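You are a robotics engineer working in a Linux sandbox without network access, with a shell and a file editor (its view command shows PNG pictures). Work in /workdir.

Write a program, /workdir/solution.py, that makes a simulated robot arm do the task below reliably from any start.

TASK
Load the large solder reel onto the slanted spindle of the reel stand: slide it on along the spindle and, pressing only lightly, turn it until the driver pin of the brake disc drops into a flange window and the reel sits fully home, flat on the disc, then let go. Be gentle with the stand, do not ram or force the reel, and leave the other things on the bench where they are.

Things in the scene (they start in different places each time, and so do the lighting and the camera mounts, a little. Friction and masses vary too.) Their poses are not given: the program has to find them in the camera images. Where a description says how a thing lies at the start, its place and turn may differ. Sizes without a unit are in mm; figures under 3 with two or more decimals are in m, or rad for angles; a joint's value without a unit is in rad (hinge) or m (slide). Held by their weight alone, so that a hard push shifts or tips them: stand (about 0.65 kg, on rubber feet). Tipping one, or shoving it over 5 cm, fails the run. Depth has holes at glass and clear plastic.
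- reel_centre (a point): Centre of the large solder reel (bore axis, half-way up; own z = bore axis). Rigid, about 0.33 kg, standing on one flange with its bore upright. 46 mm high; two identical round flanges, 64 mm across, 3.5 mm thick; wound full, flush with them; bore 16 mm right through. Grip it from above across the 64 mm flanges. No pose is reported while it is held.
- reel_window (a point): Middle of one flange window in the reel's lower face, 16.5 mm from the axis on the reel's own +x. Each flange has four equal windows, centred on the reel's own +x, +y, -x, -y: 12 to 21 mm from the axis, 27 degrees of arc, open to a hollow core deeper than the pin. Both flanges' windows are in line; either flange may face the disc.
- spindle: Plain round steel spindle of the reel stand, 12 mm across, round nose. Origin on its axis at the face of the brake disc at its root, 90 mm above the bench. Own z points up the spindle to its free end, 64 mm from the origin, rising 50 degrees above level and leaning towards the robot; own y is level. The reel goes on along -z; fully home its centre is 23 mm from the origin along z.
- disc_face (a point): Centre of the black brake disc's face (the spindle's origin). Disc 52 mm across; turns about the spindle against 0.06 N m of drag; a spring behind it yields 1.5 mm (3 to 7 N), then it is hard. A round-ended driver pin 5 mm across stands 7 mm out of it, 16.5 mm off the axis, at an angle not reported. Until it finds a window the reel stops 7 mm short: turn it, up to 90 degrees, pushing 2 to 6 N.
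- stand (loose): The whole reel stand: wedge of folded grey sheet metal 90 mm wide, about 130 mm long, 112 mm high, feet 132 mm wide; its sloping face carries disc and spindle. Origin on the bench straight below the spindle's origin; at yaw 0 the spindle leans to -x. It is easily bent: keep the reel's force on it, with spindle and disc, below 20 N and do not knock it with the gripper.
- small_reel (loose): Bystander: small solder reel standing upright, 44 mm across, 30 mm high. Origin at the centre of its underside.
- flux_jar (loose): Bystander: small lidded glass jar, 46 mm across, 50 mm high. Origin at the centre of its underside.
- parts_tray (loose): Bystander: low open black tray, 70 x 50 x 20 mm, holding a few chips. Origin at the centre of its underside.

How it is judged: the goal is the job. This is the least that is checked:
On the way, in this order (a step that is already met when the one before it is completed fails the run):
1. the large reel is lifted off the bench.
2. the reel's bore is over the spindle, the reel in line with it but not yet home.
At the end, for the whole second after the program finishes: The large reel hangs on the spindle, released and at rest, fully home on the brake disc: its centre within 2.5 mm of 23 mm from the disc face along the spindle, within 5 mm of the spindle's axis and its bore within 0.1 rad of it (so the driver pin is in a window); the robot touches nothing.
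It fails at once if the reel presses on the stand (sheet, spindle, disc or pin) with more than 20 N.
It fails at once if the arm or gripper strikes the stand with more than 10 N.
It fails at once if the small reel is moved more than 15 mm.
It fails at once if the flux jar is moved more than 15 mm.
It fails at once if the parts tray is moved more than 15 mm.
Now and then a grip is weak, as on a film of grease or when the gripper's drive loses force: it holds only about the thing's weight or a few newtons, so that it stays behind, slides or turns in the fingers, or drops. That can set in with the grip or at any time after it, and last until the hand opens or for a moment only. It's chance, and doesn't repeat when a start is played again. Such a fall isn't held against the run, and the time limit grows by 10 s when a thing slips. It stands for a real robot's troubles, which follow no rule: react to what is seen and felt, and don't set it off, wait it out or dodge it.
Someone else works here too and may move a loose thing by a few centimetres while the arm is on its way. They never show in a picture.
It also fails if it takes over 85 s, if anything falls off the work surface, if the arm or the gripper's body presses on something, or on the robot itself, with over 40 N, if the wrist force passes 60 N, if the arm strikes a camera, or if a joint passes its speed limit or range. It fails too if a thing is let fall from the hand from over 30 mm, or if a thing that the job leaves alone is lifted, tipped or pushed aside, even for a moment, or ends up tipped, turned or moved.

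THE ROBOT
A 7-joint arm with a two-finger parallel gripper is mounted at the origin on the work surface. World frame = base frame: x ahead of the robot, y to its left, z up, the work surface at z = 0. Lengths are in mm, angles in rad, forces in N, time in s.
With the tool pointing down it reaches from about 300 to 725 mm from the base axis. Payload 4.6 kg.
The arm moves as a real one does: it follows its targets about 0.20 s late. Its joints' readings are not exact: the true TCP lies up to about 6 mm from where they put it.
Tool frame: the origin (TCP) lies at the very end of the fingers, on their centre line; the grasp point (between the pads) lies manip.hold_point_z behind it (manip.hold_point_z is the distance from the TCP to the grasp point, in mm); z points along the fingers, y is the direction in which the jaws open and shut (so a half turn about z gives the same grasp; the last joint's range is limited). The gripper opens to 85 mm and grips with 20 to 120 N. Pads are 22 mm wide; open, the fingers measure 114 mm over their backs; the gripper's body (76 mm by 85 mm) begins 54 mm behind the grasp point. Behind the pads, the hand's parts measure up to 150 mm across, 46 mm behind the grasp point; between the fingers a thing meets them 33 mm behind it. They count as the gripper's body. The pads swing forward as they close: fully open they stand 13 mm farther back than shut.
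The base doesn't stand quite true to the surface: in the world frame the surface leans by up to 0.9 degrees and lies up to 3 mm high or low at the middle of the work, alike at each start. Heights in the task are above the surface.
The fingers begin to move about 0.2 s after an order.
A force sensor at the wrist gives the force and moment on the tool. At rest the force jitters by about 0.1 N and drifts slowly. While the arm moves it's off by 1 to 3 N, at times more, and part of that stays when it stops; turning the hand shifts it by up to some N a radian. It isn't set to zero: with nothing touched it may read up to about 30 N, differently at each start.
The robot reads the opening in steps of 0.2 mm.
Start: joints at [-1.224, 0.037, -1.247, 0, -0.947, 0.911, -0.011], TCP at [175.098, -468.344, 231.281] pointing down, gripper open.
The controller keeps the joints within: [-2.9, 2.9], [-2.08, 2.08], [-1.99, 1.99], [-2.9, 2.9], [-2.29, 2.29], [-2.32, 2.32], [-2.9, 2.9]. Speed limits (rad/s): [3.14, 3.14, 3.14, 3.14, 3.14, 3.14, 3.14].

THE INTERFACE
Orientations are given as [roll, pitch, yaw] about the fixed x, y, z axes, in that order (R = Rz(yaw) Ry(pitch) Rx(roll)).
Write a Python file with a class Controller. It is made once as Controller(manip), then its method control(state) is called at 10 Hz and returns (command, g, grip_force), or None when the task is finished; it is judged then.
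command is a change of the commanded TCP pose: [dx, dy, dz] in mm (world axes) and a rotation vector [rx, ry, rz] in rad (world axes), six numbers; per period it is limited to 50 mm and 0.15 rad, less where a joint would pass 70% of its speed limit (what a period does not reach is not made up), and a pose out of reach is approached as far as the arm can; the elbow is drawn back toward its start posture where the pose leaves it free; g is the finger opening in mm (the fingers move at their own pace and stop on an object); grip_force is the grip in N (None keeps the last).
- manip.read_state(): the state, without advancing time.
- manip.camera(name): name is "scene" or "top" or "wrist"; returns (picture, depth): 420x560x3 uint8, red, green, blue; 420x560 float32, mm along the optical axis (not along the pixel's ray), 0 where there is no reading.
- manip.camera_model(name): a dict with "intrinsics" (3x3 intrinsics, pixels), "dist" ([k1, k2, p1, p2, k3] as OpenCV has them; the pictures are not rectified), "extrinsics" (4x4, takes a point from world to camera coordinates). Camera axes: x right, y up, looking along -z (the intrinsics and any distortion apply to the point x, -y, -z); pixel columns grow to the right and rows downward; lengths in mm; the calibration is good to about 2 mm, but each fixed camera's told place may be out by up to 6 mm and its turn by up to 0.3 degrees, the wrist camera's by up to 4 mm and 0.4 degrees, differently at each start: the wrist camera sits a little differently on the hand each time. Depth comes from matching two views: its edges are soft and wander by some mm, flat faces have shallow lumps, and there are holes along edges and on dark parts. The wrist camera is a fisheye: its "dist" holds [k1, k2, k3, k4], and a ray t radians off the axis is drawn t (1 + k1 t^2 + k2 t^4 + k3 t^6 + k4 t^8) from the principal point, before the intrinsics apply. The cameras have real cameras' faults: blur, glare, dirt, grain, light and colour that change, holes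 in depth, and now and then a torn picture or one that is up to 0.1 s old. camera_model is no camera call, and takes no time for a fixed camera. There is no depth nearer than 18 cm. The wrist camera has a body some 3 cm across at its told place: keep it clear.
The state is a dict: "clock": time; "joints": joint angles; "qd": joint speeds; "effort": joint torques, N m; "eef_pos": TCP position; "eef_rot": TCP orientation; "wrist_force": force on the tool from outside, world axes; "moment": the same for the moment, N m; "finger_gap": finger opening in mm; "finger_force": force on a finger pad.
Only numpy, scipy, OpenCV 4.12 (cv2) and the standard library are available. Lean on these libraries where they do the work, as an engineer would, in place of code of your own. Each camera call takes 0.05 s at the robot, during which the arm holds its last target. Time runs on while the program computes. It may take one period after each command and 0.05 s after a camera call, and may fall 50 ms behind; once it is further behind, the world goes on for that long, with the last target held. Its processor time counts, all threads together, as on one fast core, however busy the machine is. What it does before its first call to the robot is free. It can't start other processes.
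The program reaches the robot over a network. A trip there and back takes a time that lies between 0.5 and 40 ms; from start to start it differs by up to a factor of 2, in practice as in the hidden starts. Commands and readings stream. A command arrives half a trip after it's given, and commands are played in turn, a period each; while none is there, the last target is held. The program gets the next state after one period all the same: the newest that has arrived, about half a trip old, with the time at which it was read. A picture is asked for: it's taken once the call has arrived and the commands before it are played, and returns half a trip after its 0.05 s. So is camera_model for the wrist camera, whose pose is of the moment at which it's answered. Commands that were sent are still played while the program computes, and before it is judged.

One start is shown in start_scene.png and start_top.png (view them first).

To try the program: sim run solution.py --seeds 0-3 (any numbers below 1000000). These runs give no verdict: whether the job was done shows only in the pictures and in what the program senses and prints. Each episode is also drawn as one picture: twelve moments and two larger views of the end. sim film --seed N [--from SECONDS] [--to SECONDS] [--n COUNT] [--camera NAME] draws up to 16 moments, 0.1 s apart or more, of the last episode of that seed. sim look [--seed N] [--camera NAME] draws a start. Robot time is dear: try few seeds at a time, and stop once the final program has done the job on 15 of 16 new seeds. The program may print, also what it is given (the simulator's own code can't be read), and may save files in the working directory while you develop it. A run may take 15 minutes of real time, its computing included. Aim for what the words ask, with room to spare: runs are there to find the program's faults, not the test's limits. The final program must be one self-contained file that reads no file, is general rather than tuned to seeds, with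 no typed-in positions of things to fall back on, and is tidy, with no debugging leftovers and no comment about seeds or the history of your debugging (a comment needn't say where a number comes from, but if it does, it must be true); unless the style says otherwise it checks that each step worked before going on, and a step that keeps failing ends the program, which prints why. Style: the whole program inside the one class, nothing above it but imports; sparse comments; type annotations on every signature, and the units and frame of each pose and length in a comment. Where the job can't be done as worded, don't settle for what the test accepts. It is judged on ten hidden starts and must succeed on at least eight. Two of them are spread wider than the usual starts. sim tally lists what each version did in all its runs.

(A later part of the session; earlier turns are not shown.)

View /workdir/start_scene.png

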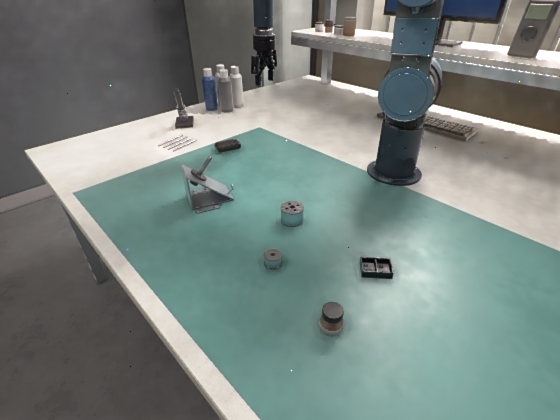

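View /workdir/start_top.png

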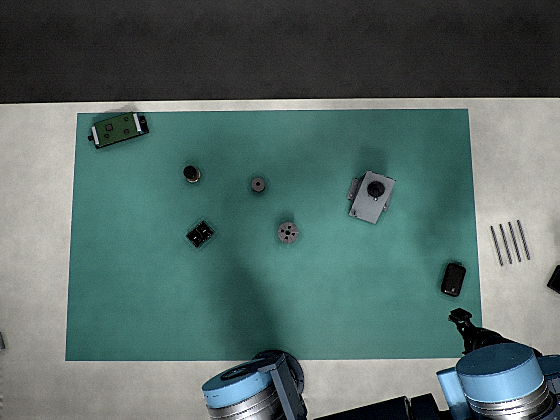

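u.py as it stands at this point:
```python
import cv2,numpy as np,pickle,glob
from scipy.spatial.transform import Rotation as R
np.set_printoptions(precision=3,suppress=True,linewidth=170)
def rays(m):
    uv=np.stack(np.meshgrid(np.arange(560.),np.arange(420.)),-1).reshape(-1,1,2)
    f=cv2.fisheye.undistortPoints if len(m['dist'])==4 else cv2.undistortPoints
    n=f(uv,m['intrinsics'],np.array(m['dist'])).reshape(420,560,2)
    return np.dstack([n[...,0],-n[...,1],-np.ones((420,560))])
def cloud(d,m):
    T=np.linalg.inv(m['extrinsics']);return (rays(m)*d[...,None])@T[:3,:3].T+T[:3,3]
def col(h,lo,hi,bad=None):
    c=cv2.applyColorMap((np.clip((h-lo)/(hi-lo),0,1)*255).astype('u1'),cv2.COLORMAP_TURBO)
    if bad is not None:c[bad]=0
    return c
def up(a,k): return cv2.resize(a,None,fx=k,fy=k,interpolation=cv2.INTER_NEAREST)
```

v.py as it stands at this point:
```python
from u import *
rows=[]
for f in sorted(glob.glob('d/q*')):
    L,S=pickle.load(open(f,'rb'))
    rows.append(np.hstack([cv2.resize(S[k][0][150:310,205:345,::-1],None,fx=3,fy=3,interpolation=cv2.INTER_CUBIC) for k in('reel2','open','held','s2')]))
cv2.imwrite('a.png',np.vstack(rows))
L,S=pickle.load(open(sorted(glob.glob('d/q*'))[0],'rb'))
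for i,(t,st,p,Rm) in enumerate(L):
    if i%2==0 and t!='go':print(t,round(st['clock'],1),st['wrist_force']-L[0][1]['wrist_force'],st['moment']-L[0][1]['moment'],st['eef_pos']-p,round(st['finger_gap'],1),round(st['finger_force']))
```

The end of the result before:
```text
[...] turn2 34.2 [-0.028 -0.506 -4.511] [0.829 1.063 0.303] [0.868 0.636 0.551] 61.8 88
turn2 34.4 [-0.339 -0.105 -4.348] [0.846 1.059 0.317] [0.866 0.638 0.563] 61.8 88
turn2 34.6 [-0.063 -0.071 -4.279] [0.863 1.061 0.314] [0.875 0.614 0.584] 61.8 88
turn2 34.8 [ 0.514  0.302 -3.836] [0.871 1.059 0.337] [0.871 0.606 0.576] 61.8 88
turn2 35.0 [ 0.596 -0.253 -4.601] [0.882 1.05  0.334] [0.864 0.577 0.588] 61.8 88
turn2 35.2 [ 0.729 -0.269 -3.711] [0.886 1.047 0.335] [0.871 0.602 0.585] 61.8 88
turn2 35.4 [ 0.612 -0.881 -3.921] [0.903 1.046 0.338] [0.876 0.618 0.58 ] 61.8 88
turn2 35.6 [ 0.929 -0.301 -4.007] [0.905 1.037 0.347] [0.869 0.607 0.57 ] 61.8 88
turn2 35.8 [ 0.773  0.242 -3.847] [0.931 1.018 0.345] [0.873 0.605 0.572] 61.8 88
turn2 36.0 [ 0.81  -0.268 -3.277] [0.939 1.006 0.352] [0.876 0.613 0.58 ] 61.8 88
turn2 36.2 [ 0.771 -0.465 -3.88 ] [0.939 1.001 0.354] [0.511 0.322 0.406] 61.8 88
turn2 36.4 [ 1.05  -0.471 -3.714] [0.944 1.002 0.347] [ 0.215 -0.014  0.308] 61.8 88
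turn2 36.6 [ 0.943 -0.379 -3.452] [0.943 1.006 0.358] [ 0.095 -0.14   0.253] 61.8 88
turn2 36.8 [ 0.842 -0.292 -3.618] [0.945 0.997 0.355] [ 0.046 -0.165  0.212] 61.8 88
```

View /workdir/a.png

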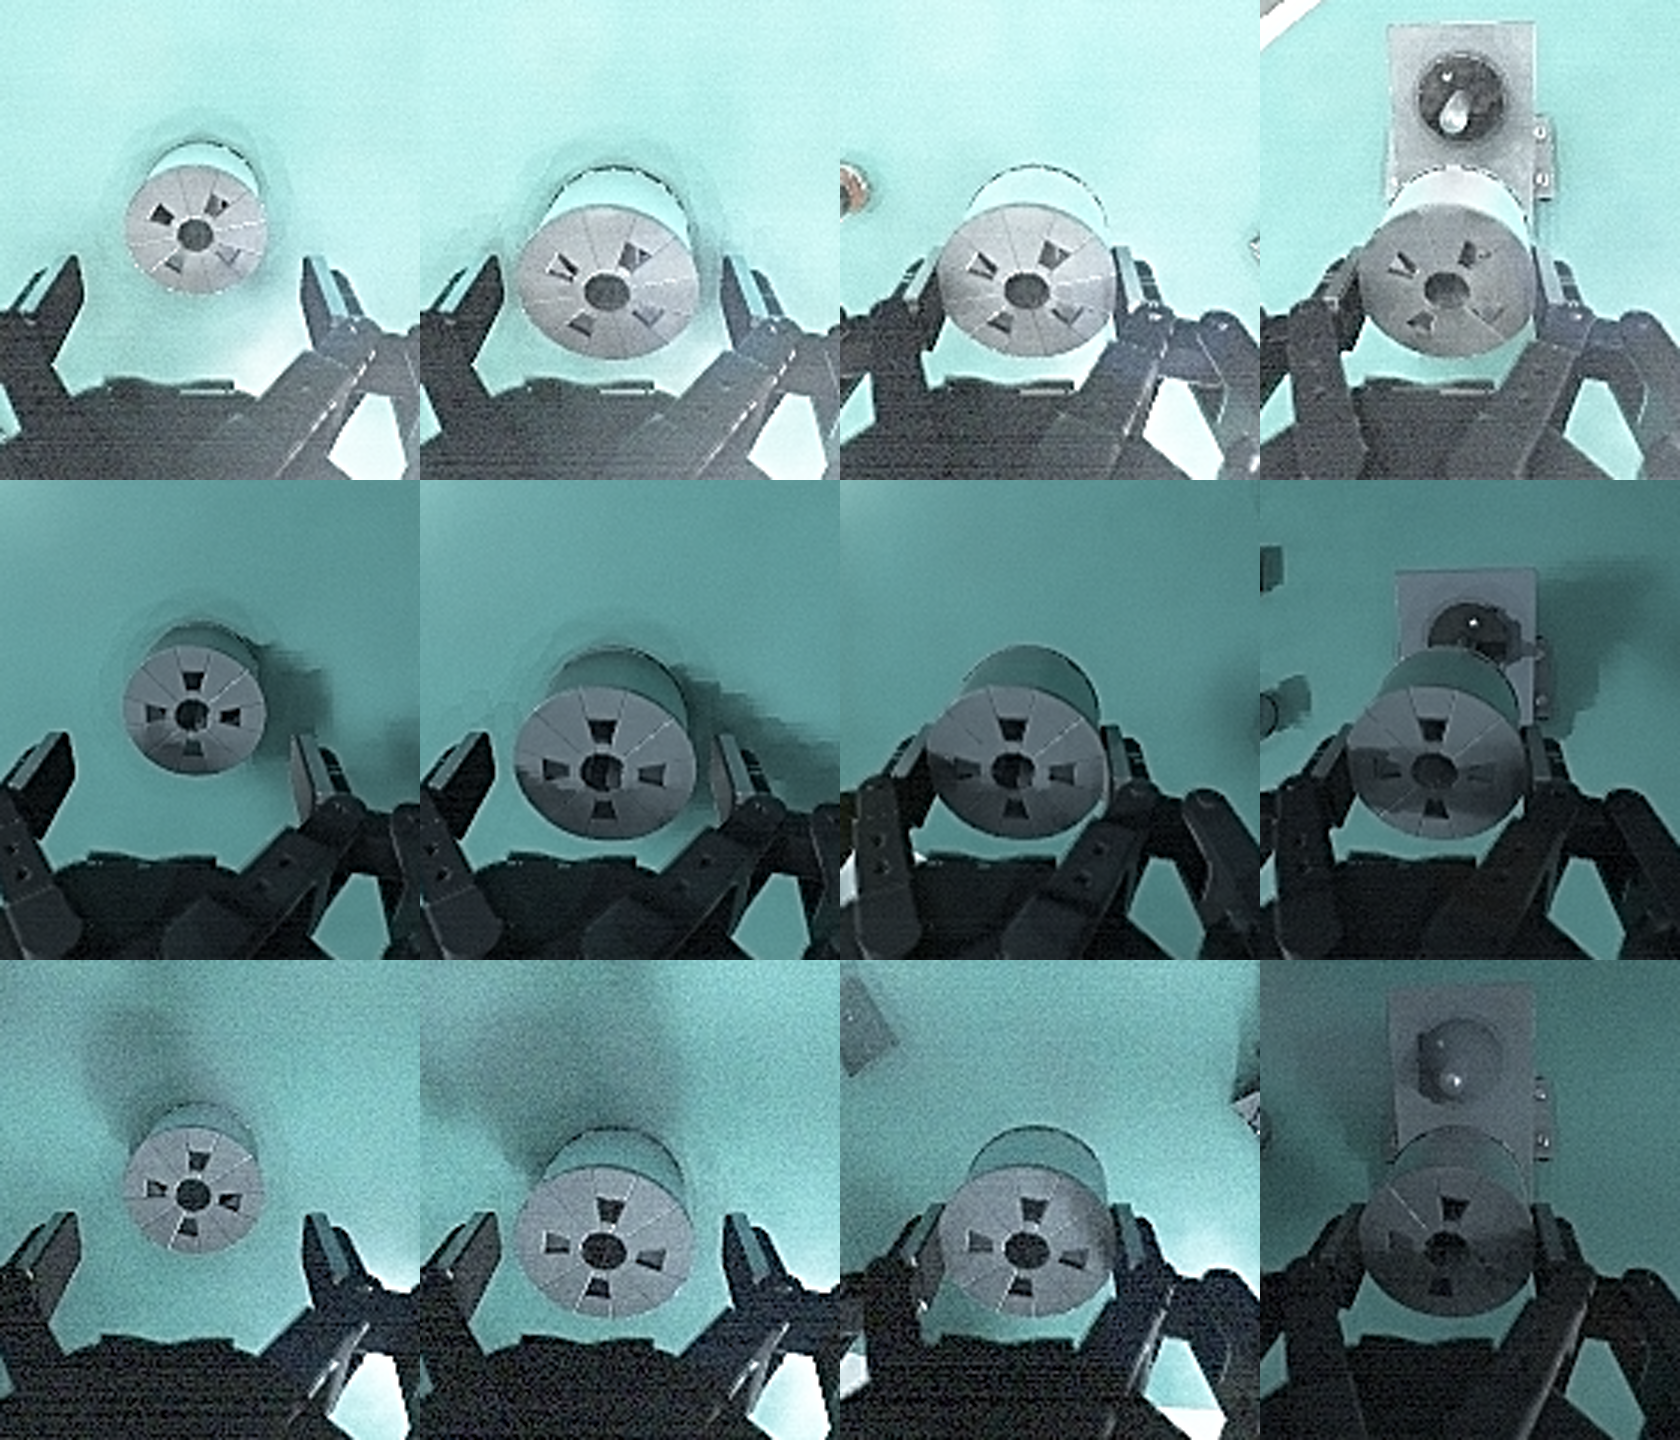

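```bash
cd /workdir; cat > kin.py <<'E'
from u import *
from scipy.optimize import least_squares
Q=[];P=[];M=[]
for f in sorted(glob.glob('d/q*')):
    L,S=pickle.load(open(f,'rb'))
    for t,st,p,Rm in L[::2]: Q.append(st['joints']);P.append(st['eef_pos']);M.append(R.from_euler('xyz',st['eef_rot']).as_matrix())
Q,P,M=map(np.array,(Q,P,M))
def fk(x,Q,ax):
    Rm=np.tile(np.eye(3),(len(Q),1,1));p=np.zeros((len(Q),3))
    for i in range(7):
        Rm=Rm@R.from_rotvec(Q[:,i:i+1]*ax[i]).as_matrix();p=p+Rm@x[3*i:3*i+3]
    return p,Rm@R.from_rotvec(x[21:24]).as_matrix()
for s4 in(1,-1):
  for s7 in(1,-1):
    ax=np.array([[0,0,1],[0,1,0],[0,-1,0],[0,0,s4],[0,-1,0],[0,1,0],[0,0,s7]],float)
    def res(x):
        p,Rm=fk(x,Q,ax);return np.r_[(p-P).ravel(),300*R.from_matrix(Rm@M.transpose(0,2,1)).as_rotvec().ravel(),1e-3*x[:21]]
    x=np.zeros(24);x[23]=3;r=least_squares(res,x);print(s4,s7,np.std(r.fun));
    if np.std(r.fun)<2:print(r.x.reshape(-1,3))
E
python3 kin.py
cat > v.py <<'E'
from u import *
rows=[]
for f,(o,y) in zip(sorted(glob.glob('d/q*')),[([614,-241.4,91.5],-.84),([456.5,-113,88],-.2),([531.4,-145.3,94.8],-.6)]):
    L,S=pickle.load(open(f,'rb'));r=[]
    n=np.array([-.643*np.cos(y),-.643*np.sin(y),.766])
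    for k in('reel','s0','s1','s2'):
        im,d,m,st=S[k];P=cloud(d,m)
        h=P[...,2]-20 if k=='reel' else (P-o)@n
        r.append(up(col(h,-25,35,d==0)[140:250,230:314],5))
    rows.append(np.hstack(r))
cv2.imwrite('a.png',np.vstack(rows))
E
python3 v.py
```

View /workdir/a.png

```text
1 1 0.010042884088425155
[[  0.      4.28  295.29 ]
 [  0.      4.28  277.35 ]
 [ -0.      4.28  197.93 ]
 [  0.     -2.4   197.93 ]
 [ -0.     -2.4   139.3  ]
 [ -0.     -2.4   183.885]
 [ -0.     -0.    183.885]
 [  0.      0.      3.142]]
1 -1 150.01452102873418
-1 1 77.74002411035055
-1 -1 136.3822067190097
```

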